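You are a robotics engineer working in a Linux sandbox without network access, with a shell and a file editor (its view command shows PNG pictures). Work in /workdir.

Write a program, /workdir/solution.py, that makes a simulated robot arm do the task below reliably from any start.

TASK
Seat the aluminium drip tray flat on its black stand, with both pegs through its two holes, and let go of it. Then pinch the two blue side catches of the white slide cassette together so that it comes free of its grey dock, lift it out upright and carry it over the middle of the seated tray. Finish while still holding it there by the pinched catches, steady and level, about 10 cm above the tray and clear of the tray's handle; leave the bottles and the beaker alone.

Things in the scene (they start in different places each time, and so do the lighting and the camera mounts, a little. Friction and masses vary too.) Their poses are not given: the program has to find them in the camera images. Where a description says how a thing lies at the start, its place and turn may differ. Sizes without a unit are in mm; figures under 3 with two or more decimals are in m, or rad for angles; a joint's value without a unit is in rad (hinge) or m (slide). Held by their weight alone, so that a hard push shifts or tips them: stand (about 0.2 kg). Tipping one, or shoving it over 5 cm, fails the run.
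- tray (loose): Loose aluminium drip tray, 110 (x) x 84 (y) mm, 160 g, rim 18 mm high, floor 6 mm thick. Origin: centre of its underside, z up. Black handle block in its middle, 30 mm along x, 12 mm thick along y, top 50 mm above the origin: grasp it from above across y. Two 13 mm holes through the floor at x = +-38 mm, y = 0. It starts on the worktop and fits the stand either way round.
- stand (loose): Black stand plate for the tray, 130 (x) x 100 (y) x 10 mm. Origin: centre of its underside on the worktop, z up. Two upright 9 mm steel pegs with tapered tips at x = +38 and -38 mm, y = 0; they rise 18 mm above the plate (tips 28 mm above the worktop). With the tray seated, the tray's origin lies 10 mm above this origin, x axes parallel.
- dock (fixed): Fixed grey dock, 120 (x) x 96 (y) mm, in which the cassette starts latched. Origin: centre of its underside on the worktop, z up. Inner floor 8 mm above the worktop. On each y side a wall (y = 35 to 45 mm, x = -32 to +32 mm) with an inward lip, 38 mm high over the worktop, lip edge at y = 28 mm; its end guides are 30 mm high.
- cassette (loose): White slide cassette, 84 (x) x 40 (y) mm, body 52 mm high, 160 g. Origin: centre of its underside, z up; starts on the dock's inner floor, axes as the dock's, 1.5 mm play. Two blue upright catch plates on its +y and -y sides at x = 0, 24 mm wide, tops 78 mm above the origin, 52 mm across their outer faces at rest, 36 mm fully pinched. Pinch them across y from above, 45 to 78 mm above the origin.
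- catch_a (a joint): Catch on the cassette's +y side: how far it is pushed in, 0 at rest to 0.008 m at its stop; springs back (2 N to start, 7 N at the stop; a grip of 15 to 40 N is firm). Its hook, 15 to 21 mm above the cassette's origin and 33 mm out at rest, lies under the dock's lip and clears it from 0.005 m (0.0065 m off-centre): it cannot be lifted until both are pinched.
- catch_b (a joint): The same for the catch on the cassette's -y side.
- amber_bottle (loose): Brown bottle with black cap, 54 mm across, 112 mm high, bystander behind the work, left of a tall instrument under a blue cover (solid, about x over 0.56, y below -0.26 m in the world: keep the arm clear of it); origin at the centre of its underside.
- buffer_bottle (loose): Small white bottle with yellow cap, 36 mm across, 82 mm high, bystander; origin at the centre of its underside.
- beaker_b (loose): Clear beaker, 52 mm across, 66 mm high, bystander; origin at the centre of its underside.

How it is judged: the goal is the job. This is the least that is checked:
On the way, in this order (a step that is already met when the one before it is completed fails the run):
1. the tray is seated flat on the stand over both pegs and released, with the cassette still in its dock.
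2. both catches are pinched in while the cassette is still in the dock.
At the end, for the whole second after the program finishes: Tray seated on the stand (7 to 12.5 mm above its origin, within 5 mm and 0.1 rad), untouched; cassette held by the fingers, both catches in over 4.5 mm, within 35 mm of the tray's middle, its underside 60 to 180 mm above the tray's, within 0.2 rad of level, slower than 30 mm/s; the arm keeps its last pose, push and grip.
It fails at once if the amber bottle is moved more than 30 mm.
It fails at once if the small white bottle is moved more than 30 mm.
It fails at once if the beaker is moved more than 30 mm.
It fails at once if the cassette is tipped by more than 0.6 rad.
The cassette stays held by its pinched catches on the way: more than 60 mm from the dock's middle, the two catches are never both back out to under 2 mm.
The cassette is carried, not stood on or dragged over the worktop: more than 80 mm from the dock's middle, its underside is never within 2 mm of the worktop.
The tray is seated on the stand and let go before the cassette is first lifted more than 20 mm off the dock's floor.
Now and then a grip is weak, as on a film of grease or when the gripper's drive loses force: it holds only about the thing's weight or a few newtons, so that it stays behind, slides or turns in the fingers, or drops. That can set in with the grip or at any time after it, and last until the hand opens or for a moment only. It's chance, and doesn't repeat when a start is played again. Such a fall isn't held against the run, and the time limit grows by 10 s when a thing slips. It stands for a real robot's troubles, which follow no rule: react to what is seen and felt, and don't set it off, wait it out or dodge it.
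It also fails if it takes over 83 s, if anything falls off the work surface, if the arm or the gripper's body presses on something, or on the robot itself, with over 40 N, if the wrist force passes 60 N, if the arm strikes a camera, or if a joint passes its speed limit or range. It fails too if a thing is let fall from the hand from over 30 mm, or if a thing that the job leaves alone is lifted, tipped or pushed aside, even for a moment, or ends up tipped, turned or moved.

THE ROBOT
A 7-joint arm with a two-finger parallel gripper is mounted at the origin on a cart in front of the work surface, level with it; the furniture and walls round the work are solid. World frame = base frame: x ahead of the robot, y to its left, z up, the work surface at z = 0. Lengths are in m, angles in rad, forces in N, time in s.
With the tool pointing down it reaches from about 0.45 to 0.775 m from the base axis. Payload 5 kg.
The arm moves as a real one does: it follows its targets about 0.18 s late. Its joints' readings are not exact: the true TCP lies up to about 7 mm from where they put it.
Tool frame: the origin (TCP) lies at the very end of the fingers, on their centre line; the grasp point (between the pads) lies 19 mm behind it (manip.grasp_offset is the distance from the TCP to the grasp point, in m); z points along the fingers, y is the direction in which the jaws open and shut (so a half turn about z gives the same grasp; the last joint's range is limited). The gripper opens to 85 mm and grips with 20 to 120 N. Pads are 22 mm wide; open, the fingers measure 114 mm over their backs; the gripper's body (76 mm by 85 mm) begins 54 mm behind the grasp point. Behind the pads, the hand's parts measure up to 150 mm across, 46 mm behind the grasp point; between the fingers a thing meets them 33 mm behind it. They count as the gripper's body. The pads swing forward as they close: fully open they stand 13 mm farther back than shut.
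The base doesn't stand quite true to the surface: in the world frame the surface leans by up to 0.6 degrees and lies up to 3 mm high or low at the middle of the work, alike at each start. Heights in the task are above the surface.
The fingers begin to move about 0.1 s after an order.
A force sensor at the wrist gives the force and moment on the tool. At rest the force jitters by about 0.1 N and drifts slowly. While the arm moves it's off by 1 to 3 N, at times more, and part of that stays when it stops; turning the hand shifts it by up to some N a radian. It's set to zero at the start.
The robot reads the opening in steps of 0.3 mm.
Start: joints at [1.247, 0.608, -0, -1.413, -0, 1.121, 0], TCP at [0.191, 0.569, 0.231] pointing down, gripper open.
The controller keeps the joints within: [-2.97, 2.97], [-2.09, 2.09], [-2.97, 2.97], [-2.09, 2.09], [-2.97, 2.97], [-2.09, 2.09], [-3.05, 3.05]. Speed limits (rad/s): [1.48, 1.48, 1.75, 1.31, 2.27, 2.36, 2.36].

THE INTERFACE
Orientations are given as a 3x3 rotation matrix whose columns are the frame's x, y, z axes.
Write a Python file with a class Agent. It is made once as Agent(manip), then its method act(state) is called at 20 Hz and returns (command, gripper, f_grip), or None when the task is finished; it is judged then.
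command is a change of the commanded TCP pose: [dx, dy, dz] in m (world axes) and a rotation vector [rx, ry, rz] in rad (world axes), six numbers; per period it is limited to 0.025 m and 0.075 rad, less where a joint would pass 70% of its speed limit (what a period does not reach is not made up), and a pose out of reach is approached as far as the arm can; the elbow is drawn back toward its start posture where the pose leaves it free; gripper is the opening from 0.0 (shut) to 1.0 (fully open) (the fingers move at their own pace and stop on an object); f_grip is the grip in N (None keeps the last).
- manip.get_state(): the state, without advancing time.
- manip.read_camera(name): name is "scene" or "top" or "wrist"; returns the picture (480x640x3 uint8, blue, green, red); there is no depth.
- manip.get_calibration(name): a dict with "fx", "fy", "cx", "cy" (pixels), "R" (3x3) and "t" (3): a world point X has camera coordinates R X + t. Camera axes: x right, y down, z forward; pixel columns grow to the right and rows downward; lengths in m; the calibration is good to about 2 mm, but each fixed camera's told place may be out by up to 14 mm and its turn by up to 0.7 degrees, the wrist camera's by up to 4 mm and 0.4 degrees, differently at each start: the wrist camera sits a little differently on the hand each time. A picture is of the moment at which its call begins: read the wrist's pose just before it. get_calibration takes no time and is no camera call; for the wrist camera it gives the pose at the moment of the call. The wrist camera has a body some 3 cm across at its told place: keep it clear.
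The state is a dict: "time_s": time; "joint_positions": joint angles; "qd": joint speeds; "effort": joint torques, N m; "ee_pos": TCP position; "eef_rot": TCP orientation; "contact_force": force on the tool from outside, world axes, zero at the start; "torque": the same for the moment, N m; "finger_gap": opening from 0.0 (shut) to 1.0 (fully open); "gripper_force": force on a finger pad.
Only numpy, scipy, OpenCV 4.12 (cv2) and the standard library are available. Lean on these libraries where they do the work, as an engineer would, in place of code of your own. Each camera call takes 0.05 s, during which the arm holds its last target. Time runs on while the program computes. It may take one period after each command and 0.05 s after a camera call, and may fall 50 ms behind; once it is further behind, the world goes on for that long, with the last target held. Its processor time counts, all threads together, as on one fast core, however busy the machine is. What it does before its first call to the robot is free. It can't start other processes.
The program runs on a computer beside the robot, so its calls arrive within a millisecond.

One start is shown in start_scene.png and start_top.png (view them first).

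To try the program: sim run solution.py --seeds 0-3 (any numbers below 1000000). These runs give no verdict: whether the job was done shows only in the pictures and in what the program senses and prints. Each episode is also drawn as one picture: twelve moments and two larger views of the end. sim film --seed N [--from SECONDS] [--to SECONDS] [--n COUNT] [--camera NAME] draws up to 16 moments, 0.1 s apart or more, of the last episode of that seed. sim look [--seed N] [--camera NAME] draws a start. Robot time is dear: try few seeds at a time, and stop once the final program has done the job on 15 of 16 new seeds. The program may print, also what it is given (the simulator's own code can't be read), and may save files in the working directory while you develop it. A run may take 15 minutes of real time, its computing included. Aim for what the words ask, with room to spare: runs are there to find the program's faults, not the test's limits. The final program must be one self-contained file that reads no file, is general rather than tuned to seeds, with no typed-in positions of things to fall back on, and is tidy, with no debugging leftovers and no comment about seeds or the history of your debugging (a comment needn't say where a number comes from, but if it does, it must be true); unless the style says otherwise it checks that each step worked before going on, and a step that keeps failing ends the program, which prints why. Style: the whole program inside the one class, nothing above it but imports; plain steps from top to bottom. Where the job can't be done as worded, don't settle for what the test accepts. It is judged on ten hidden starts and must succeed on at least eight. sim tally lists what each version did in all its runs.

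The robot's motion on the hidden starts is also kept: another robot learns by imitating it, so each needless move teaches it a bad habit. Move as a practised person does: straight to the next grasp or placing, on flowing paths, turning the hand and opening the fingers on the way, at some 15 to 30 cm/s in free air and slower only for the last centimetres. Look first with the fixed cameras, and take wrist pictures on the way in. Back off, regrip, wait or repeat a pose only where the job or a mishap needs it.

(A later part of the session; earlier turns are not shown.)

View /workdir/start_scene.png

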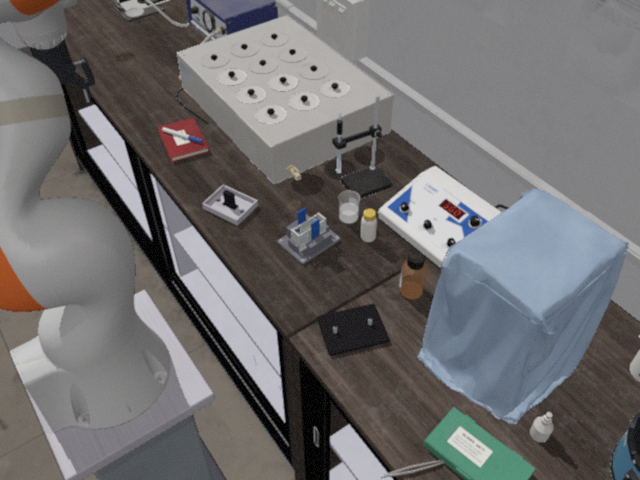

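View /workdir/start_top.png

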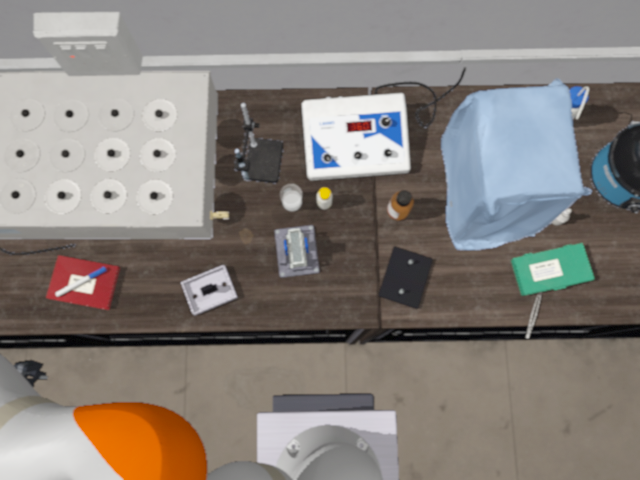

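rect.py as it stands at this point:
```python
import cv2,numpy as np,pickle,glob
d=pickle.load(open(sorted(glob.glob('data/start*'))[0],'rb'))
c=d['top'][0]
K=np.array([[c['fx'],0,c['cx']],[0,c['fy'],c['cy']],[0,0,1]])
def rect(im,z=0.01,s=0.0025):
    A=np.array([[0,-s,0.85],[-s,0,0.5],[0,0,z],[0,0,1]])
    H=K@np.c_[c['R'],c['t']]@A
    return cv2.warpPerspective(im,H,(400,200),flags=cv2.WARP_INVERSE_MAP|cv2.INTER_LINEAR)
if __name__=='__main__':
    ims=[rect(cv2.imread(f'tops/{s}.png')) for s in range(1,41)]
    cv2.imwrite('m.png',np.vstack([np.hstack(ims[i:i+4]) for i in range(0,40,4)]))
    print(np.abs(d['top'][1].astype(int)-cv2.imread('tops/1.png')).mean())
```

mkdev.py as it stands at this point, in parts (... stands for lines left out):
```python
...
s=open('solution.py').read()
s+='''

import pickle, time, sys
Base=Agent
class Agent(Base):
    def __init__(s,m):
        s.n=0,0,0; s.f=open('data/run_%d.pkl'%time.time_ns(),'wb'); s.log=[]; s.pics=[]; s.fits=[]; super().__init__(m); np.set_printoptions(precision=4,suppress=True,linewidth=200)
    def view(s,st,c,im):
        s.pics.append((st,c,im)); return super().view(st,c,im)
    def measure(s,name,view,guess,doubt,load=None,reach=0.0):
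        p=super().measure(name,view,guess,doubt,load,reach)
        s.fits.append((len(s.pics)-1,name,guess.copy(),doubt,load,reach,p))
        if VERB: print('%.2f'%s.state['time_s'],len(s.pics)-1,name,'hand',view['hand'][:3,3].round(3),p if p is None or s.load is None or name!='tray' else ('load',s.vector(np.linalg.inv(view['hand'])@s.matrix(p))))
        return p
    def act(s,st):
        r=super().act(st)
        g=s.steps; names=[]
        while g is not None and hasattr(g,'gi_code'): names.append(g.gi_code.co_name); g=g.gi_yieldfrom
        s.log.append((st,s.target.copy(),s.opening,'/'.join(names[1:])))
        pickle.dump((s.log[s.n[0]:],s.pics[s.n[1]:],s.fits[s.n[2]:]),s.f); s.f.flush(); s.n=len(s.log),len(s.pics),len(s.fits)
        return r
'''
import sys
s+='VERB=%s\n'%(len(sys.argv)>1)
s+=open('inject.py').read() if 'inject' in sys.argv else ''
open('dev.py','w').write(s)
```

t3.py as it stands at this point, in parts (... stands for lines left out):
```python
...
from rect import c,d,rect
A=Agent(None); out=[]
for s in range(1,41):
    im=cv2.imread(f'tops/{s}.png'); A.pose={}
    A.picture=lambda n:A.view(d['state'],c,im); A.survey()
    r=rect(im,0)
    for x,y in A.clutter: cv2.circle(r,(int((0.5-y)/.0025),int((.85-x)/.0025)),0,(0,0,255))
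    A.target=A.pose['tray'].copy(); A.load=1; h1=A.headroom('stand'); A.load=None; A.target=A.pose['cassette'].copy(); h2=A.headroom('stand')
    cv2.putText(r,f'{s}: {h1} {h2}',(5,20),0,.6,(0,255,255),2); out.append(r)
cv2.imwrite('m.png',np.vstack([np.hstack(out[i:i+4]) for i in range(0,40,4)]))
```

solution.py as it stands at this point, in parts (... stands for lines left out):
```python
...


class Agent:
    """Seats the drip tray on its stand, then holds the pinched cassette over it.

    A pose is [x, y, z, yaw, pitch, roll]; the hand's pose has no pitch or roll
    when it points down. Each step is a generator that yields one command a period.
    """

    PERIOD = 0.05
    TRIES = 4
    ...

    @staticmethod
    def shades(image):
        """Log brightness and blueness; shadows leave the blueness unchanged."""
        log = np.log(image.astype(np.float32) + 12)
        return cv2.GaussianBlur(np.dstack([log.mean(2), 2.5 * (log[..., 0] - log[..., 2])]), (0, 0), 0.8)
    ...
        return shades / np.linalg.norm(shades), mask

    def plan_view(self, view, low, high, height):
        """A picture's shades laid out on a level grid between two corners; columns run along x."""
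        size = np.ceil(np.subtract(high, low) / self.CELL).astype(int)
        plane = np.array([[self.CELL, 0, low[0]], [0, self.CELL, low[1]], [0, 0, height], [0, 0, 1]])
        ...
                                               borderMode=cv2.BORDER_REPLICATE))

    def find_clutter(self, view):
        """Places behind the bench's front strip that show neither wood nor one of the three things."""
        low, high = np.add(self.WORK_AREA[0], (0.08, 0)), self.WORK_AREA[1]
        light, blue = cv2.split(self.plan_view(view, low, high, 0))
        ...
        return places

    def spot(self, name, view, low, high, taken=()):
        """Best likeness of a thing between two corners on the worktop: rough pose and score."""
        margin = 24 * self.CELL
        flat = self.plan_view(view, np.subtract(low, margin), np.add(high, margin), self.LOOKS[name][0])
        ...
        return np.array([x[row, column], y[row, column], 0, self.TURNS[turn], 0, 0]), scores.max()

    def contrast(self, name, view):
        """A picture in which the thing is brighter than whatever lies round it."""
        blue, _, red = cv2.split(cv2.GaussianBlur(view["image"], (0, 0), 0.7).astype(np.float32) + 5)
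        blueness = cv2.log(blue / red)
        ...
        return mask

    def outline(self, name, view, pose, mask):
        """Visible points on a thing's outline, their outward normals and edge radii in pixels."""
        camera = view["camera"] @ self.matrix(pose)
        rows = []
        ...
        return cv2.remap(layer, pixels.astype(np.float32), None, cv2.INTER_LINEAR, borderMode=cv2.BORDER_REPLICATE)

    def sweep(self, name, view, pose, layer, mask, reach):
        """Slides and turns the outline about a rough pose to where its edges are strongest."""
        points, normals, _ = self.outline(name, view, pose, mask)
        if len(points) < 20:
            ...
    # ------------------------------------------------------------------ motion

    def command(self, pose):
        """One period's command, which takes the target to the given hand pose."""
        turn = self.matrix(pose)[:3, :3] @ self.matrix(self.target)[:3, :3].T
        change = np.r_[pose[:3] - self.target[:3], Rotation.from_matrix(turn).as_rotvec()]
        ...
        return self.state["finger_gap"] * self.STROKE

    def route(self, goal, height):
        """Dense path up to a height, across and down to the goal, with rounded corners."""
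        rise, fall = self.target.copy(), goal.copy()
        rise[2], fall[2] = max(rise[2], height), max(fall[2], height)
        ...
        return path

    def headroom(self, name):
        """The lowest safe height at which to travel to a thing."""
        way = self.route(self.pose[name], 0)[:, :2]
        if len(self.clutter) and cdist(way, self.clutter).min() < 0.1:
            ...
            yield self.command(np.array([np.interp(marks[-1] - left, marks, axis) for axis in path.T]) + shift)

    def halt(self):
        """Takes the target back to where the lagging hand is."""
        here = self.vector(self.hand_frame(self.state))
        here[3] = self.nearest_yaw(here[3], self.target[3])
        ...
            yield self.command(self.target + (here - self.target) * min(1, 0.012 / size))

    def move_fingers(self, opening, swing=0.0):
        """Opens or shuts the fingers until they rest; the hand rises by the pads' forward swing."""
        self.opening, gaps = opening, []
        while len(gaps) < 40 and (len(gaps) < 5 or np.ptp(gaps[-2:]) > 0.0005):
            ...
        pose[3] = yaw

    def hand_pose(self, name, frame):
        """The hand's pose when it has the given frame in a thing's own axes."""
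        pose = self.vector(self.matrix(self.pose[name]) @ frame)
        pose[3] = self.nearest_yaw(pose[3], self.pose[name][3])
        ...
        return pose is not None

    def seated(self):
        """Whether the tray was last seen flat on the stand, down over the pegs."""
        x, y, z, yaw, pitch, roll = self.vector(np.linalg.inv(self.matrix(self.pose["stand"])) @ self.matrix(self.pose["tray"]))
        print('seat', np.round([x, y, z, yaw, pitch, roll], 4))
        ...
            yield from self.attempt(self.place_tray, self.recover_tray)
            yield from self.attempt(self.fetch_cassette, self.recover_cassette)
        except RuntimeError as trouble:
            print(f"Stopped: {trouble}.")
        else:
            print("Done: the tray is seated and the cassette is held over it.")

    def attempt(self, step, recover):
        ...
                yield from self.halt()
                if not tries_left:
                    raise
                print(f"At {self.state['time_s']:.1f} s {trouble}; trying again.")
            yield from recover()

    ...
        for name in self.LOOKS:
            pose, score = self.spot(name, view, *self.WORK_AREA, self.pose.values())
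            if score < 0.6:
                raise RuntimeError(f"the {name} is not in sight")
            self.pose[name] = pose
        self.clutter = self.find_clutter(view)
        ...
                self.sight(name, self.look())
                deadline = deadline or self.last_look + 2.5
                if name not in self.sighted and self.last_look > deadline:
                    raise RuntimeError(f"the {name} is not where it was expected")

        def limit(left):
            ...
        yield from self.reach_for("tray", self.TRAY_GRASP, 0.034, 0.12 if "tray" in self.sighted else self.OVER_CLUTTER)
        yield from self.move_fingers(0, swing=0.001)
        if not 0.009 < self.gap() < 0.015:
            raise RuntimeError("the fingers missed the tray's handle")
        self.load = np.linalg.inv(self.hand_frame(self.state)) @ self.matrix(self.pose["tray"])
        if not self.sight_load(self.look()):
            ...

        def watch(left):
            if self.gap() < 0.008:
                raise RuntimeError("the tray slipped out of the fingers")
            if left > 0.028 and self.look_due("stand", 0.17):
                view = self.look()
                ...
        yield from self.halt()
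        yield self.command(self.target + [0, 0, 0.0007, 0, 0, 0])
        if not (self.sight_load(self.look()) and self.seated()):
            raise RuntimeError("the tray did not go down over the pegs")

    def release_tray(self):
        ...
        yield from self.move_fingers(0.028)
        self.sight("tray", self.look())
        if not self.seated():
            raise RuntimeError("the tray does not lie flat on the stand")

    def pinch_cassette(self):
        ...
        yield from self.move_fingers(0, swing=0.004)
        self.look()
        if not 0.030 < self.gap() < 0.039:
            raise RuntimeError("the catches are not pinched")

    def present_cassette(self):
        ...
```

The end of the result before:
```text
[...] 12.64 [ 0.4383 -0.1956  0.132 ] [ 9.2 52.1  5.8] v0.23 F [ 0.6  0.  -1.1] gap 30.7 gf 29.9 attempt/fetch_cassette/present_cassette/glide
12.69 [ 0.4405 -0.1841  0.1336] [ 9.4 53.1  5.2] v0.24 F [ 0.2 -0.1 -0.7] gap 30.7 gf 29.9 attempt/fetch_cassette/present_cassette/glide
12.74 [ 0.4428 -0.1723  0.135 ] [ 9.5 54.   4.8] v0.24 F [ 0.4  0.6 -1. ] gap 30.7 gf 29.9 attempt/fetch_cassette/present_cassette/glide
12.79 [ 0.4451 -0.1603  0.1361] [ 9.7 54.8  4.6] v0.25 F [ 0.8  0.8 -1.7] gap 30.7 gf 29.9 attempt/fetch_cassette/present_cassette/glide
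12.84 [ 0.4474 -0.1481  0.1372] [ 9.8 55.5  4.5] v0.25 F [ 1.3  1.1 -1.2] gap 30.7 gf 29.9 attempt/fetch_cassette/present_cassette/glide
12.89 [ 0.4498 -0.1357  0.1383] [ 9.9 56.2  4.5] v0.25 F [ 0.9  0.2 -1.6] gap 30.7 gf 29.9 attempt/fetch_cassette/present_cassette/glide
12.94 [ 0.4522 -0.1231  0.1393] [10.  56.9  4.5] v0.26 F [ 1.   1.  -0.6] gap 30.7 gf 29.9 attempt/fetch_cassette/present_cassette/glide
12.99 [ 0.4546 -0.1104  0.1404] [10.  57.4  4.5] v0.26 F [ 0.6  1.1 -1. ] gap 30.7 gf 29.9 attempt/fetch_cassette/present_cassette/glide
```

```bash
cd /workdir; cat > solution.py <<'E'
import cv2
import numpy as np
from scipy.optimize import least_squares
from scipy.spatial.distance import cdist
from scipy.spatial.transform import Rotation


class Agent:
    """Seats the drip tray on its stand, then holds the pinched cassette over it.

    The top camera gives rough poses; outlines fitted to wrist pictures refine them on the way in.
    A pose is [x, y, z, yaw, pitch, roll]; the hand has no pitch or roll when it points down.
    Each step is a generator that yields one command a period and raises RuntimeError if it fails.
    """

    PERIOD = 0.05
    TRIES = 5
    STROKE = 0.085                                      # full opening of the fingers
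    GRIP = 25.0
    CRUISE = 0.27
    METRIC = np.array([1, 1, 1, 0.24, 0.24, 0.24])      # path length per m and per rad
    INNER_REACH = 0.44
    WORK_AREA = (0.34, -0.42), (0.68, 0.50)             # the part of the bench that is searched
    INSTRUMENT = (0.56, -0.26)                          # corner of the covered instrument's zone
    LOW, OVER_CASSETTE, OVER_CLUTTER = 0.075, 0.115, 0.155      # heights at which to travel

    TRAY_GRASP, CATCH_GRASP = 0.025, 0.046              # TCP above the thing's origin
    TRAY_OPENING, CATCH_OPENING = 0.034, 0.070
    SEAT = 0.011                                        # seated tray over the stand, as the camera sees it
    HANDLE_GAP = 0.008, 0.015                           # finger gap on the handle
    PINCHED_GAP = 0.024, 0.040                          # finger gap on the pinched catches

    # Outlines for the wrist camera: boxes (centre, size, edge radius) in mm.
    BOXES = {
        "tray": [((0, 0, 9), (110, 84, 18), 1.5)],
        "stand": [((0, 0, 5), (130, 100, 10), 2.0)],
        "cassette": [((0, 24.5, 46.5), (24, 3, 63), 1.0), ((0, -24.5, 46.5), (24, 3, 63), 1.0)],
    }
    BLEED = {"tray": 0.65, "stand": -0.7, "cassette": 0.0}      # pixels by which blur widens an outline

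    # Looks from above: height of the main face in m, then patches (x, y, length, width, BGR) in mm.
    WOOD, BLUE = (58, 66, 80), (170, 80, 30)
    LOOKS = {
        "cassette": (0.055, [(0, 0, 60, 76, (120, 118, 122)), (0, 0, 84, 34, (200, 200, 200)),
                             (0, 24, 26, 12, BLUE), (0, -24, 26, 12, BLUE)]),
        "tray": (0.012, [(0, 0, 130, 104, WOOD), (0, 0, 110, 84, (210, 210, 210)),
                         (0, 0, 32, 16, (40, 40, 40)), (38, 0, 11, 11, WOOD), (-38, 0, 11, 11, WOOD)]),
        "stand": (0.010, [(0, 0, 154, 124, WOOD), (0, 0, 130, 100, (52, 50, 50)),
                          (38, 0, 8, 8, (130, 130, 130)), (-38, 0, 8, 8, (130, 130, 130))]),
    }
    CELL, HALF_CELLS = 0.004, 24                        # grid and half width of the templates
    TURNS = np.arange(-9, 9) * np.pi / 18

    def __init__(self, manip):
        cv2.setNumThreads(1)
        self.manip = manip
        self.templates = {name: [self.template(name, yaw) for yaw in self.TURNS] for name in self.LOOKS}
        self.state = None
        self.target = None          # commanded pose of the hand
        self.opening = self.STROKE
        self.pose = {}              # latest estimate of each thing
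        self.sighted = set()        # things that the wrist camera has measured where they now rest
        self.clutter = None         # places taken up by other things
        self.load = None            # frame of the held tray in the hand
        self.hang = None            # frame of the held cassette in the hand
        self.pinch = None           # that frame and the catches' picture rows when first pinched
        self.off_centre = 0.0       # where the wrist camera puts the middle of the jaws, along the hand's y
        self.last_look = 0.0
        self.steps = self.job()

    def act(self, state):
        self.state = state
        return next(self.steps, None)

    # ---------------------------------------------------------------- the job

    def job(self):
        self.target = self.vector(self.hand_frame(self.state))
        try:
            self.survey()
            yield from self.attempt(self.place_tray, self.recover_tray)
            yield from self.attempt(self.fetch_cassette, self.recover_cassette)
        except RuntimeError as trouble:
            print(f"Stopped: {trouble}.")
        else:
            print("Done: the tray is seated and the cassette is held over it.")

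    def attempt(self, step, recover):
        for _ in range(self.TRIES - 1):
            try:
                return (yield from step())
            except RuntimeError as trouble:
                print(f"At {self.state['time_s']:.1f} s {trouble}; trying again.")
            yield from recover()
        yield from step()

    def place_tray(self):
        if self.load is None:
            if self.seated():
                return
            yield from self.pick_tray()
        yield from self.seat_tray()
        yield from self.release_tray()

    def fetch_cassette(self):
        if self.hang is None:
            yield from self.pinch_cassette()
        yield from self.present_cassette()

    # ---------------------------------------------------------------- steps

    def survey(self):
        view = self.picture("top")
        for name in self.LOOKS:
            pose, score = self.spot(name, view, *self.WORK_AREA, self.pose.values())
            if score < 0.55:
                raise RuntimeError(f"the {name} is not in sight")
            self.pose[name] = pose
        self.pose["cassette"][2] = 0.008        # it stands on the dock's floor
        self.clutter = self.find_clutter(view)
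        self.face("stand")

    def pick_tray(self):
        self.face("tray", self.target[3], self.pose["stand"][3])
        yield from self.reach_for("tray", self.TRAY_GRASP, self.TRAY_OPENING)
        yield from self.move_fingers(0, swing=0.001)
        if not self.gap_within(self.HANDLE_GAP):
            raise RuntimeError("the fingers missed the tray's handle")
        self.load = np.linalg.inv(self.hand_frame(self.state)) @ self.matrix(self.pose["tray"])
        if self.sight_load(self.look()):
            self.off_centre = self.load[1, 3]

    def seat_tray(self):
        """Carries the tray to the stand and lowers it over the pegs until it touches down."""
        self.sighted.discard("stand")
        seat, looks, forces = self.shifted(0, 0, self.SEAT - 0.003), [], []

        def watch(left):
            if self.gap() < self.HANDLE_GAP[0]:
                raise RuntimeError("the tray slipped out of the fingers")
            if left > 0.025 and self.look_due("stand", 0.13):
                view = self.look()
                self.sight_load(view)
                self.track("stand", view, looks)
            forces.append(self.state["contact_force"][2])
            return left < 0.03 and forces[-1] > np.median(forces[-10:]) + 3

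        def limit(left):
            if "stand" not in self.sighted:
                return 3 * max(left - 0.055, 0)
            return min(0.004 + 4 * max(left - 0.005, 0), 0.06 + 3 * max(left - 0.02, 0))

        yield from self.glide(lambda: self.hand_pose("stand", seat @ np.linalg.inv(self.load)),
                              self.headroom("stand") + self.TRAY_GRASP, watch, limit)
        yield from self.halt(lift=0.0007)
        if not (self.sight_load(self.look()) and self.seated()):
            raise RuntimeError("the tray did not go down over the pegs")

    def release_tray(self):
        self.load = None
        yield from self.move_fingers(self.TRAY_OPENING)
        if self.gap() < 0.025:
            raise RuntimeError("the fingers did not let go of the tray")
        if not (self.sight("tray", self.look(), tilt=0.05) and self.seated()):
            raise RuntimeError("the tray does not lie flat on the stand")

    def pinch_cassette(self):
        self.face("cassette", self.target[3])
        yield from self.reach_for("cassette", self.CATCH_GRASP, self.CATCH_OPENING)
        yield from self.move_fingers(0, swing=0.006)
        view = self.look()
        rows = self.catch_rows(view)
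        if rows is None or not self.gap_within(self.PINCHED_GAP):
            raise RuntimeError("the catches are not pinched")
        self.hang = self.shifted(0, self.off_centre, self.pose["cassette"][2] - view["hand"][2, 3])
        self.pinch = self.hang, rows

    def present_cassette(self):
        """Lifts the cassette out and holds it level and still over the middle of the tray."""
        tray, floor = self.pose["tray"], self.pose["cassette"][2] + self.CATCH_GRASP
        yaw = self.target[3] if self.awkwardness(tray, self.target[3]) < 1 else tray[3]
        self.pose["show"] = np.r_[tray[:2], tray[2] + 0.1, yaw, 0, 0]

        def watch(left):
            if not self.gap_within(self.PINCHED_GAP):
                raise RuntimeError("the grip on the catches gave way")

        def limit(left):
            return 0.03 + 3 * max(self.target[2] - floor, 0)

        height = self.headroom("show") + self.CATCH_GRASP + 0.012
        for _ in range(3):
            yield from self.glide(lambda: self.hand_pose("show", np.linalg.inv(self.hang)), height, watch, limit)
            yield from self.settle(0.001, watch)
            before, height = self.hang, 0
            if not self.sight_hang(self.look()):
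                raise RuntimeError("the cassette does not show in the fingers")
            moved = self.vector(np.linalg.inv(before) @ self.hang)
            if abs(moved[2]) < 0.003 and abs(moved[4]) < 0.05:
                return
        raise RuntimeError("the cassette keeps sliding in the fingers")

    def reach_for(self, name, height, opening):
        """Brings the open fingers round a thing, measuring it on the way in."""
        grasp, looks = self.shifted(0, -self.off_centre, height), []
        clear = min(self.target[2] + 0.04, 0.1)
        aside = np.linalg.norm(((self.hand_pose(name, grasp) - self.target) * self.METRIC)[[0, 1, 3]])
        hover = 0 if name in self.sighted and aside < 0.012 else max(self.headroom(name), 0.14)

        def watch(left):
            if self.state["ee_pos"][2] > clear:
                self.opening = opening
            if left > 0.012 and self.look_due(name, 0.1):
                self.track(name, self.look(), looks)

        def limit(left):
            return 0.03 + 3 * left if name in self.sighted else 3 * max(left - 0.07, 0)

        yield from self.glide(lambda: self.hand_pose(name, grasp), hover, watch, limit)
        yield from self.settle(0.005)

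    # ---------------------------------------------------------------- mishaps

    def recover_tray(self):
        """Keeps a tray that is still held for another try; otherwise finds where it lies."""
        if self.load is not None and self.gap_within(self.HANDLE_GAP):
            if self.sight_load(self.look()) or self.state["ee_pos"][2] > 0.06:
                return
        self.load = None
        yield from self.move_fingers(self.TRAY_OPENING)
        yield from self.find_again("tray")

    def recover_cassette(self):
        """Takes a loosely held cassette back to where it stood, to pinch it afresh there."""
        if self.hang is not None and self.gap() > self.PINCHED_GAP[0]:
            view = self.look()
            self.sight_hang(view)
            if (view["hand"] @ self.hang)[2, 3] > self.pose["cassette"][2] + 0.025:
                rest = self.shifted(0, 0, 0.018) @ np.linalg.inv(self.hang)     # hooks just over the dock's lips
                yield from self.glide(lambda: self.hand_pose("cassette", rest),
                                      self.headroom("cassette") + self.CATCH_GRASP + 0.012,
                                      lambda left: self.gap() < self.PINCHED_GAP[1], lambda left: 0.01 + 3 * left)
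                yield from self.settle(0.002)
                if self.gap_within(self.PINCHED_GAP):
                    return
        self.hang = None
        yield from self.move_fingers(self.CATCH_OPENING)
        yield from self.find_again("cassette")

    def find_again(self, name):
        """Looks for a lost thing under the hand, then from higher up, then with the fixed cameras."""
        last = self.pose[name] * [1, 1, 0, 1, 0, 0] + [0, 0, 0.008, 0, 0, 0]
        for height in (None, 0.22):
            if height:
                above = np.r_[self.target[:2], height, self.target[3], 0, 0]
                yield from self.glide(lambda: above, 0)
            yield from self.settle(0.003)
            view = self.look()
            if self.sight_lying(name, view, last):
                return
            rough, _ = self.spot(name, view, self.target[:2] - 0.15, self.target[:2] + 0.15)
            if self.sight_lying(name, view, rough):
                return
        others = [self.pose["cassette" if name == "tray" else "tray"]]
        found = [self.spot(name, self.picture(camera), *self.WORK_AREA, others) for camera in ("top", "scene")]
        pose, score = max(found, key=lambda pair: pair[1])
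        if score < 0.6:
            raise RuntimeError(f"the {name} is not to be found standing upright")
        self.pose[name] = pose
        self.sighted.discard(name)

    # ---------------------------------------------------------------- motion

    def command(self, pose):
        """One period's command, which takes the target to the given hand pose."""
        turn = self.matrix(pose)[:3, :3] @ self.matrix(self.target)[:3, :3].T
        change = np.r_[pose[:3] - self.target[:3], Rotation.from_matrix(turn).as_rotvec()]
        self.target = pose.copy()
        return change, self.opening / self.STROKE, self.GRIP

    def glide(self, aim, height, watch=lambda left: False, limit=lambda left: np.inf):
        """Follows the route to the pose aim(), whose changes are blended in on the way.

        watch and limit get the path length left: watch may end the move, limit caps the speed.
        """
        planned, began = aim(), self.state["time_s"]
        path = self.route(planned, height)
        marks = np.r_[0, np.cumsum(np.linalg.norm(np.diff(path, axis=0) * self.METRIC, axis=1))]
        left, speed, shift = marks[-1], 0.0, np.zeros(6)
        while not watch(left):
            if self.state["time_s"] > began + 0.4 and np.linalg.norm(self.state["contact_force"]) > 15:
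                yield from self.halt()
                raise RuntimeError("the hand met something in its way")
            owed = aim() - planned - shift
            size = np.linalg.norm(owed * self.METRIC)
            if left == 0 and size < 2e-4:
                return
            shift += owed * min(0.5, 0.004 / max(size, 1e-6))
            speed = min(speed + 0.8 * self.PERIOD, self.CRUISE, np.sqrt(0.8 * left) + 0.005, limit(left))
            left = max(left - speed * self.PERIOD, 0)
            yield self.command(np.array([np.interp(marks[-1] - left, marks, axis) for axis in path.T]) + shift)

    def route(self, goal, height):
        """Dense path up to a height, across and down to the goal, with rounded corners."""
        rise, fall = self.target.copy(), goal.copy()
        rise[2], fall[2] = max(rise[2], height), max(fall[2], height)
        stops, path = [self.target, rise, fall, goal], [self.target]
        share = np.linspace(0, 1, 24)[:, None]
        for before, corner, after in zip(stops, stops[1:], stops[2:]):
            ends = []
            for other in (before, after):
                length = np.linalg.norm((other - corner) * self.METRIC)
                cut = 0.045 if np.allclose(other[:2], corner[:2]) else 0.08
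                ends.append(corner + (other - corner) * min(cut / max(length, 1e-6), 0.5))
            path.extend(path[-1] + share * (ends[0] - path[-1]))
            path.extend((1 - share) ** 2 * ends[0] + 2 * share * (1 - share) * corner + share ** 2 * ends[1])
        path = np.array(path + [goal])
        inner = min(self.INNER_REACH, np.hypot(*self.target[:2]), np.hypot(*goal[:2]))
        path[:, :2] *= np.maximum(inner / np.hypot(path[:, :1], path[:, 1:2]), 1)
        return path

    def headroom(self, name):
        """The lowest safe height at which to travel to a thing."""
        way = self.route(self.pose[name], 0)[:, :2]
        if (cdist(way, self.clutter) < 0.1).any():
            return self.OVER_CLUTTER
        if self.load is not None and (cdist(way, [self.pose["cassette"][:2]]) < 0.14).any():
            return self.OVER_CASSETTE
        return self.LOW

    def settle(self, within, watch=lambda left: False):
        """Lets the lagging hand come up to its target."""
        for _ in range(20):
            watch(0)
            if np.linalg.norm(self.state["ee_pos"] - self.target[:3]) < within:
                return
            yield self.command(self.target)
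        yield from self.halt()
        raise RuntimeError("the hand did not get where it was sent")

    def halt(self, lift=0.0):
        """Takes the target back to where the lagging hand is."""
        here = self.vector(self.hand_frame(self.state)) + [0, 0, lift, 0, 0, 0]
        here[3] = self.nearest_yaw(here[3], self.target[3])
        while (size := np.linalg.norm((here - self.target) * self.METRIC)) > 1e-6:
            yield self.command(self.target + (here - self.target) * min(1, 0.012 / size))

    def move_fingers(self, opening, swing=0.0):
        """Opens or shuts the fingers until they rest; the hand rises by the pads' forward swing."""
        self.opening, gaps = opening, []
        while len(gaps) < 5 or (len(gaps) < 40 and abs(gaps[-1] - gaps[-2]) > 0.0007):
            yield self.command(self.target + [0, 0, swing * (len(gaps) == 3), 0, 0, 0])
            gaps.append(self.gap())

    def gap(self):
        return self.state["finger_gap"] * self.STROKE

    def gap_within(self, bounds):
        return bounds[0] < self.gap() < bounds[1]

    def face(self, name, *neighbours):
        """Of a thing's two equal headings, takes the one that needs least turning and suits the wrist."""
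        pose = self.pose[name]
        yaw = min(pose[3] + np.pi * np.arange(-2, 3),
                  key=lambda yaw: self.awkwardness(pose, yaw) + sum(abs(yaw - other) for other in neighbours))
        pose[4:] *= np.cos(yaw - pose[3])
        pose[3] = yaw

    def awkwardness(self, place, yaw):
        """Large where the last joint would near its limit or the wrist camera the covered instrument."""
        twist = abs(yaw - np.arctan2(place[1], place[0]))
        x, y = place[:2] + 0.075 * np.array([np.cos(yaw), np.sin(yaw)]) - self.INSTRUMENT
        return 0.1 * twist + 100 * (twist > 2.75) + 10 * (x > -0.015 and y < 0.015)

    def hand_pose(self, name, frame):
        """The hand's pose when it has the given frame in a thing's own axes."""
        pose = self.vector(self.matrix(self.pose[name]) @ frame)
        pose[3] = self.nearest_yaw(pose[3], self.pose[name][3])
        return pose

    # ---------------------------------------------------------------- keeping track of the things

    def look_due(self, name, within):
        near = np.linalg.norm(self.state["ee_pos"][:2] - self.pose[name][:2]) < within
        facing = abs(self.target[3] - self.pose[name][3]) < 0.7
        return near and facing and self.state["time_s"] > self.last_look + 0.35

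    def look(self):
        self.last_look = self.state["time_s"]
        return self.picture("wrist")

    def track(self, name, view, looks):
        """Takes in one more picture of a thing that is being approached."""
        looks.append(self.sight(name, view))
        if len(looks) >= 6 and name not in self.sighted:
            raise RuntimeError(f"the {name} is not where it was expected")

    def sight(self, name, view, tilt=0.003):
        """Updates a resting thing's pose from a wrist picture; False if it does not show."""
        first = name not in self.sighted
        doubt = [0.03, 0.03, 0.008, 0.2] if first else [0.004, 0.004, 0.004, 0.03]
        pose = self.measure(name, view, self.pose[name], doubt + [tilt, tilt], reach=0.036 * first, load=self.load)
        if pose is not None:
            self.pose[name] = pose
            self.sighted.add(name)
        return pose is not None

    def sight_lying(self, name, view, guess):
        """Measures a thing that has slipped; the tray may have come to lie askew."""
        guess = np.r_[guess[:3], self.nearest_yaw(guess[3], self.target[3]), 0, 0]
        pose = self.measure(name, view, guess, [0.03, 0.03, 0.02, 0.2, 0.003, 0.003], reach=0.036, share=0.7)
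        if name == "tray":
            askew = self.measure(name, view, guess, [0.03, 0.03, 0.02, 0.2, 0.3, 0.3], reach=0.036, share=0.7)
            if askew is not None and (pose is None or np.hypot(*askew[4:]) > 0.06):
                pose = askew
        if pose is None or not -0.015 < pose[2] < 0.06 or np.hypot(*pose[4:]) > 0.5:
            return False
        self.pose[name] = pose
        self.sighted.add(name)
        return True

    def sight_load(self, view):
        """Updates how the tray hangs in the fingers, where it may have slid or turned."""
        for slide in (0, -0.012, 0.012):
            for pitch in (0, -0.2, 0.2):
                guess = self.vector(view["hand"] @ self.slipped(slide, pitch) @ self.load)
                pose = self.measure("tray", view, guess, [0.005, 0.004, 0.008, 0.03, 0.1, 0.004], share=0.8)
                if pose is not None:
                    self.load = np.linalg.inv(view["hand"]) @ self.matrix(pose)
                    self.pose["tray"] = np.r_[pose[:3], self.nearest_yaw(pose[3], self.target[3]), pose[4:]]
                    return True
        return False

    def sight_hang(self, view):
        """Updates how the cassette hangs from how far the catches' two ends have moved in the picture."""
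        rows, (first_hang, first_rows) = self.catch_rows(view), self.pinch
        if rows is None:
            return False
        ends = np.array([[0.012, 0, 0.015], [-0.012, 0, 0.078]])

        def rows_after(slip):
            return self.project(view["camera"] @ view["hand"] @ self.slipped(*slip) @ first_hang, ends)[:, 1]

        slip = least_squares(lambda slip: rows_after(slip) - rows_after((0, 0)) - (rows - first_rows), (0, 0)).x
        self.hang = self.slipped(*slip) @ first_hang
        return True

    def seated(self):
        """Whether the tray was last seen flat on the stand, down over the pegs."""
        offset = self.vector(np.linalg.inv(self.matrix(self.pose["stand"])) @ self.matrix(self.pose["tray"]))
        return (np.hypot(*offset[:2]) < 0.008 and abs(offset[2] - self.SEAT) < 0.0045
                and abs(np.sin(offset[3])) < 0.1 and np.hypot(*offset[4:]) < 0.06)

    # ---------------------------------------------------------------- rough search

    def picture(self, name):
        state, c = self.manip.get_state(), self.manip.get_calibration(name)
        lens = np.array([[c["fx"], 0, c["cx"]], [0, c["fy"], c["cy"]], [0, 0, 1]])
        return {"image": self.manip.read_camera(name), "camera": lens @ np.c_[c["R"], c["t"]], "focal": c["fx"],
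                "hand": self.hand_frame(state), "gap": state["finger_gap"] * self.STROKE}

    @staticmethod
    def shades(image):
        """Log brightness and blueness; shadows leave the blueness unchanged."""
        log = np.log(image.astype(np.float32) + 12)
        return cv2.GaussianBlur(np.dstack([log.mean(2), 2.5 * (log[..., 0] - log[..., 2])]), (0, 0), 0.8)

    def template(self, name, yaw):
        """A thing's normalised shades from above, and the mask of the cells that count."""
        cells, fine = 2 * self.HALF_CELLS + 1, 4
        canvas = np.full((cells * fine, cells * fine, 4), self.LOOKS[name][1][0][4] + (0,), np.uint8)
        turn = self.matrix([0, 0, 0, yaw, 0, 0])[:2, :2]
        for x, y, length, width, colour in self.LOOKS[name][1]:
            quad = self.corners((x, y, 0), (length, width, 0))[[0, 2, 6, 4], :2] @ turn.T
            pixels = (quad / self.CELL + cells / 2) * fine - 0.5
            cv2.fillConvexPoly(canvas, np.round(pixels * 16).astype(np.int32), colour + (255,), shift=4)
        canvas = cv2.resize(canvas, (cells, cells), interpolation=cv2.INTER_AREA)
        shades, mask = self.shades(canvas[..., :3]), (canvas[..., 3] > 128).astype(np.float32)
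        shades = (shades - shades[mask > 0].mean(0)) * mask[..., None]
        return shades / np.linalg.norm(shades), mask

    def plan_view(self, view, low, high, height):
        """A picture's shades laid out on a level grid between two corners; columns run along x."""
        size = np.ceil(np.subtract(high, low) / self.CELL).astype(int)
        plane = np.array([[self.CELL, 0, low[0]], [0, self.CELL, low[1]], [0, 0, height], [0, 0, 1]])
        return self.shades(cv2.warpPerspective(cv2.blur(view["image"], (2, 2)), view["camera"] @ plane, tuple(size),
                                               flags=cv2.WARP_INVERSE_MAP | cv2.INTER_LINEAR,
                                               borderMode=cv2.BORDER_REPLICATE))

    def spot(self, name, view, low, high, taken=()):
        """Best likeness of a thing between two corners on the worktop: rough pose and score."""
        margin = self.HALF_CELLS * self.CELL
        flat = self.plan_view(view, np.subtract(low, margin), np.add(high, margin), self.LOOKS[name][0])
        layers = [*cv2.split(flat), (flat ** 2).sum(2)]
        scores = []
        for shades, mask in self.templates[name]:
            light, blue, square = (cv2.matchTemplate(layer, mask, cv2.TM_CCORR) for layer in layers)
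            spread = np.maximum(square - (light ** 2 + blue ** 2) / mask.sum(), 20.0)
            scores.append(cv2.matchTemplate(flat, shades, cv2.TM_CCORR) / np.sqrt(spread))
        scores = np.array(scores)
        x, y = np.meshgrid(low[0] + self.CELL * np.arange(scores.shape[2]),
                           low[1] + self.CELL * np.arange(scores.shape[1]))
        for other in taken:
            scores[:, np.hypot(x - other[0], y - other[1]) < 0.07] = 0
        turn, row, column = np.unravel_index(scores.argmax(), scores.shape)
        return np.array([x[row, column], y[row, column], 0, self.TURNS[turn], 0, 0]), scores.max()

    def find_clutter(self, view):
        """Places behind the bench's front strip that show neither wood nor one of the three things."""
        low, high = np.add(self.WORK_AREA[0], (0.08, 0)), self.WORK_AREA[1]
        light, blue = cv2.split(self.plan_view(view, low, high, 0))
        odd = (np.abs(blue - np.median(blue)) > 0.3) | (light > np.median(light) + 0.35)
        odd = cv2.morphologyEx(odd.astype(np.uint8), cv2.MORPH_OPEN, np.ones((5, 5)))
        places = np.argwhere(odd.T) * self.CELL + low
        for pose in self.pose.values():
            local = (places - pose[:2]) @ self.matrix(pose)[:2, :2]
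            places = places[(np.abs(local) > (0.08, 0.07)).any(1)]
        return places

    # ---------------------------------------------------------------- fine measuring

    def measure(self, name, view, guess, doubt, reach=0.0, load=None, share=0.6):
        """Fits a thing's outline to a wrist picture; None unless that share of it shows.

        doubt is how far each part of the guessed pose may be out, reach how far to search first.
        """
        layer, mask = self.contrast(name, view), self.hidden(view, load)
        pose = self.sweep(name, view, guess, layer, mask, reach) if reach else guess
        stiffness = np.array(doubt) ** -2
        for span in (12, 7, 4, 3):
            points, normals, rounding = self.outline(name, view, pose, mask)
            if len(points) < 25:
                return None

            def across(p):
                return (self.project(view["camera"] @ self.matrix(p), points) * normals).sum(1) + rounding

            expected = self.project(view["camera"] @ self.matrix(pose), points) + normals * rounding[:, None]
            offsets, strong = self.nearest_edges(layer, expected, normals, span)
            start = across(pose)
            jacobian = np.array([across(pose + step) - start for step in np.eye(6) * 1e-4]).T / 1e-4
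            miss = offsets
            for _ in range(4):
                weight = 0.1 * strong / (1 + (miss / (span / 4)) ** 2) ** 2
                pose = pose + np.linalg.solve((jacobian.T * weight) @ jacobian + np.diag(stiffness),
                                              jacobian.T @ (weight * miss) + stiffness * (guess - pose))
                miss = start + offsets - across(pose)
        good = strong & (np.abs(miss) < 1.5)
        both_ways = np.linalg.eigvalsh(normals[good].T @ normals[good])[0] > 3
        return pose if good.mean() > share and both_ways else None

    def nearest_edges(self, layer, pixels, normals, span):
        """How far along each normal the steepest fall lies, and whether it is a real edge."""
        offsets = np.arange(-span - 2, span + 2.1, 0.5)
        profile = self.sample(layer, pixels[:, None] + offsets[:, None] * normals[:, None])
        fall = profile[:, :-4] - profile[:, 4:]
        peak = fall[:, 2:-2].argmax(1)[:, None] + np.arange(5)
        near = np.take_along_axis(fall, peak, 1)
        weight = near - near.min(1, keepdims=True) + 1e-6
        return (weight * offsets[peak + 2]).sum(1) / weight.sum(1), near[:, 2] > 0.07

    def sweep(self, name, view, pose, layer, mask, reach):
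        """Slides and turns the outline about a rough pose to where its edges are strongest."""
        points, normals, _ = self.outline(name, view, pose, mask)
        if len(points) < 20:
            return pose
        keep = slice(None, None, max(1, len(points) // 50))
        points, normals = points[keep], normals[keep]
        soft = cv2.GaussianBlur(layer, (0, 0), 2.0)
        steps = np.arange(-reach, reach + 1e-4, 0.003)
        shifts = np.array([(x, y, 0) for x in steps for y in steps])
        best = (-np.inf, pose)
        for turn in np.arange(-3, 4) * 0.06:
            turned = pose + [0, 0, 0, turn, 0, 0]
            frame = self.matrix(turned)
            pixels = self.project(view["camera"], points @ frame[:3, :3].T + frame[:3, 3] + shifts[:, None])
            fall = self.sample(soft, pixels - 3 * normals) - self.sample(soft, pixels + 3 * normals)
            score = (np.clip(fall, -0.2, 0.2) * (self.sample(mask, pixels) == 0)).sum(1)
            if score.max() > best[0]:
                best = (score.max(), turned + np.r_[shifts[score.argmax()], 0, 0, 0])
        return best[1]

    def outline(self, name, view, pose, mask):
        """Visible points on a thing's outline, their outward normals and edge radii in pixels."""
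        camera = view["camera"] @ self.matrix(pose)
        rows = [np.empty((0, 6))]
        for centre, size, radius in self.BOXES[name]:
            corners = self.corners(centre, np.array(size) - 2 * radius)
            pixels = self.project(camera, corners)
            ring = cv2.convexHull(pixels.astype(np.float32), returnPoints=False).ravel()
            for a, b in zip(ring, np.roll(ring, -1)):
                along = pixels[b] - pixels[a]
                length = np.linalg.norm(along)
                count = 12 if name == "cassette" else int(min(length, 400) / 4)
                normal = np.array([along[1], -along[0]]) / max(length, 1e-6)
                points = np.linspace(corners[a], corners[b], count + 2)[1:-1]
                rows.append(np.c_[points, np.tile([*normal, radius / 1000], (count, 1))])
        rows = np.vstack(rows)
        if name == "cassette":
            rows = rows[(rows[:, 2] > 0.052) | (rows[:, 0] > 0.009)]    # its body hides the rest of the catches
        points, normals = rows[:, :3], rows[:, 3:5]
        rounding = rows[:, 5] * view["focal"] / (points @ camera[2, :3] + camera[2, 3]) + self.BLEED[name]
        u, v = np.round(self.project(camera, points) + normals * rounding[:, None]).astype(int).T
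        free = mask[np.clip(v, 0, mask.shape[0] - 1), np.clip(u, 0, mask.shape[1] - 1)] == 0
        return points[free], normals[free], rounding[free]

    def catch_rows(self, view):
        """First and last picture row in which blue catches show between the fingers, or None."""
        between = self.cover(view, [(view["hand"], (0, 0, -10), (70, 50, 90))])
        rows = np.flatnonzero(((self.contrast("cassette", view) > 0.2) * between).sum(1) >= 4)
        return rows[[0, -1]] if len(rows) > 40 else None

    @staticmethod
    def contrast(name, view):
        """A picture in which the thing is brighter than whatever lies round it."""
        if name not in view:
            blue, _, red = cv2.split(cv2.GaussianBlur(view["image"], (0, 0), 0.7).astype(np.float32) + 5)
            blueness = cv2.log(blue / red)
            view["stand"] = blueness
            view["tray"] = 0.2 * cv2.log(blue) + 0.4 * blueness
            view["cassette"] = 0.4 * np.clip(blueness - 0.15, 0, 0.8)
        return view[name]

    def hidden(self, view, load):
        """Mask of the picture's border and of what the gripper and a held tray cover."""
        hand, side = view["hand"], 500 * view["gap"] + 8
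        boxes = [(hand, (0, side, 28), (26, 24, 58)), (hand, (0, -side, 28), (26, 24, 58)),
                 (hand, (0, 0, 80), (32, 170, 66))]
        if load is not None:
            boxes.append((hand @ load, (0, 0, 9), (114, 88, 20)))
        return np.pad(self.cover(view, boxes)[6:-6, 6:-6], 6, constant_values=1)

    def cover(self, view, boxes):
        """Mask of the pixels covered by boxes (frame, centre and size in mm)."""
        mask = np.zeros(view["image"].shape[:2], np.uint8)
        for frame, centre, size in boxes:
            pixels = self.project(view["camera"] @ frame, self.corners(centre, size))
            cv2.fillConvexPoly(mask, cv2.convexHull(np.round(pixels).astype(np.int32)), 1)
        return mask

    @staticmethod
    def sample(layer, pixels):
        return cv2.remap(layer, pixels.astype(np.float32), None, cv2.INTER_LINEAR, borderMode=cv2.BORDER_REPLICATE)

    # ---------------------------------------------------------------- geometry

    @staticmethod
    def matrix(pose):
        frame = np.eye(4)
        frame[:3, :3], frame[:3, 3] = Rotation.from_euler("ZYX", pose[3:]).as_matrix(), pose[:3]
        return frame

    @staticmethod
    def vector(frame):
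        return np.r_[frame[:3, 3], Rotation.from_matrix(frame[:3, :3]).as_euler("ZYX")]

    def shifted(self, x, y, z):
        return self.matrix([x, y, z, 0, 0, 0])

    def slipped(self, slide, pitch):
        """Motion, in the hand's frame, of a thing that slides along the pads and turns between them."""
        return self.matrix([0, 0, 0.013 + slide, 0, pitch, 0]) @ self.shifted(0, 0, -0.013)

    @staticmethod
    def hand_frame(state):
        """The tool frame turned so that its z points up along the fingers."""
        frame = np.eye(4)
        frame[:3, :3], frame[:3, 3] = state["eef_rot"] @ np.diag([1, -1, -1]), state["ee_pos"]
        return frame

    @staticmethod
    def nearest_yaw(yaw, reference):
        return yaw + np.pi * np.round((reference - yaw) / np.pi)

    @staticmethod
    def corners(centre, size):
        signs = np.array([(x, y, z) for x in (-1, 1) for y in (-1, 1) for z in (-1, 1)])
        return (np.array(centre) + signs * np.array(size) / 2) / 1000

    @staticmethod
    def project(camera, points):
        seen = points @ camera[:, :3].T + camera[:, 3]
        return seen[..., :2] / np.maximum(seen[..., 2:], 0.01)
E
cat > mkdev.py <<'E'
# builds dev.py: solution.py plus logging
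import sys
s=open('solution.py').read()
s+='''

import pickle, time
Base=Agent
class Agent(Base):
    def __init__(s,m):
        s.n=0,0,0; s.f=open('data/run_%d.pkl'%time.time_ns(),'wb'); s.log=[]; s.pics=[]; s.fits=[]; super().__init__(m); np.set_printoptions(precision=4,suppress=True,linewidth=200)
    def picture(s,n):
        v=super().picture(n); s.pics.append(dict(v,t=s.state['time_s'],cam=n)); return v
    def measure(s,name,view,guess,doubt,**k):
        p=super().measure(name,view,guess,doubt,**k)
        s.fits.append((len(s.pics)-1,name,guess.copy(),doubt,k,p))
        if VERB: print('%.2f'%s.state['time_s'],len(s.pics)-1,name,'hand',view['hand'][:3,3].round(3),p if p is None or s.load is None or name!='tray' else ('load',s.vector(np.linalg.inv(view['hand'])@s.matrix(p))))
        return p
    def seated(s):
        o=s.vector(np.linalg.inv(s.matrix(s.pose["stand"])) @ s.matrix(s.pose["tray"]))
        if abs(o[:2]).max()<.08 and (VERB or s.load is None): print('seat',o)
        return super().seated()
    def sight_hang(s,v):
        r=super().sight_hang(v); print('hang',r,s.vector(s.hang),'gap %.1f'%(s.gap()*1000),'over tray',s.vector(v['hand']@s.hang)[:3]-s.pose['tray'][:3]); return r
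    def act(s,st):
        r=super().act(st)
        g=s.steps; names=[]
        while g is not None and hasattr(g,'gi_code'): names.append(g.gi_code.co_name); g=g.gi_yieldfrom
        s.where='/'.join(names[2:])
        s.log.append((st,s.target.copy(),s.opening,s.where))
        pickle.dump((s.log[s.n[0]:],s.pics[s.n[1]:],s.fits[s.n[2]:]),s.f); s.f.flush(); s.n=len(s.log),len(s.pics),len(s.fits)
        return r
'''
s+='VERB=%s\n'%('v' in sys.argv)
for a in sys.argv[1:]:
    if a.endswith('.py'): s+=open(a).read()
open('dev.py','w').write(s)
E
cat > t3.py <<'E'
import cv2,numpy as np
from solution import Agent
from rect import c,d,rect
class M:
    get_state=lambda s:d['state']; get_calibration=lambda s,n:c; read_camera=lambda s,n:s.im
m=M(); A=Agent(m); out=[]; sc=[]
for s in range(1,41):
    m.im=cv2.imread(f'tops/{s}.png'); A.pose={}; A.survey(); v=A.picture('top')
    sc.append([[A.spot(k,v,*A.WORK_AREA,t)[1] for t in (list(A.pose.values())[:i],list(A.pose.values())[:i+1])] for i,k in enumerate(A.LOOKS)])
    r=rect(m.im,0)
    for x,y in A.clutter: cv2.circle(r,(int((0.5-y)/.0025),int((.85-x)/.0025)),0,(0,0,255))
    A.face('tray',1.25,A.pose['stand'][3]); A.face('cassette',A.pose['stand'][3])
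    for k,p in A.pose.items():
        px=lambda q:(int((0.5-q[1])/.0025),int((.85-q[0])/.0025)); cv2.line(r,px(p),px(p[:2]+.075*np.array([np.cos(p[3]),np.sin(p[3])])),(0,255,0),2)
    A.target=A.pose['tray'].copy(); A.load=1; h1=A.headroom('stand'); A.load=None; A.target=A.pose['cassette'].copy(); h2=A.headroom('stand')
    cv2.putText(r,f'{s}: {h1} {h2}',(5,20),0,.6,(0,255,255),2); out.append(r)
sc=np.array(sc); print(sc[...,0].min(0),sc[...,1].max(0))
cv2.imwrite('m.png',np.vstack([np.hstack(out[i:i+4]) for i in range(0,40,4)]))
E
python3 t3.py; python3 mkdev.py; sim run dev.py --seeds 20-21
```

View /workdir/m.png

```text
[0.8233795 0.8920481 0.7465031] [0.5199473 0.6920327 0.5438239]
seed 20: ran (17.68 s, 0.18 s of it while the program computed)
  peaks (forces smoothed over 0.04 s; joint_speed as a share of its limit): {'wrist_N': 53.99, 'joint_speed': 0.4}
  printed:
    At 7.3 s the tray did not go down over the pegs; trying again.
    seat [ 0.      0.0001  0.014   0.0005  0.0049 -0.0018]
    hang True [-0.0007  0.     -0.0511  0.      0.0104  0.    ] gap 31.4 over tray [-0.0008  0.0008  0.1   ]
    Done: the tray is seated and the cassette is held over it.
seed 21: stopped at 11.02 s: the arm or the gripper's body pressed on something with over 40 N (gripper body/arm wrist3 on probe_c0) (11.02 s, 0.21 s of it while the program computed)
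  peaks (forces smoothed over 0.04 s; joint_speed as a share of its limit): {'wrist_N': 75.21, 'joint_speed': 0.45}
  printed:
    At 6.9 s the tray did not go down over the pegs; trying again.
    At 8.3 s the tray did not go down over the pegs; trying again.
    At 9.7 s the tray did not go down over the pegs; trying again.
seed 20 drawn, picture: /workdir/pics/film_13_20.png
seed 21 drawn, picture: /workdir/pics/film_13_21.png
2 run
```

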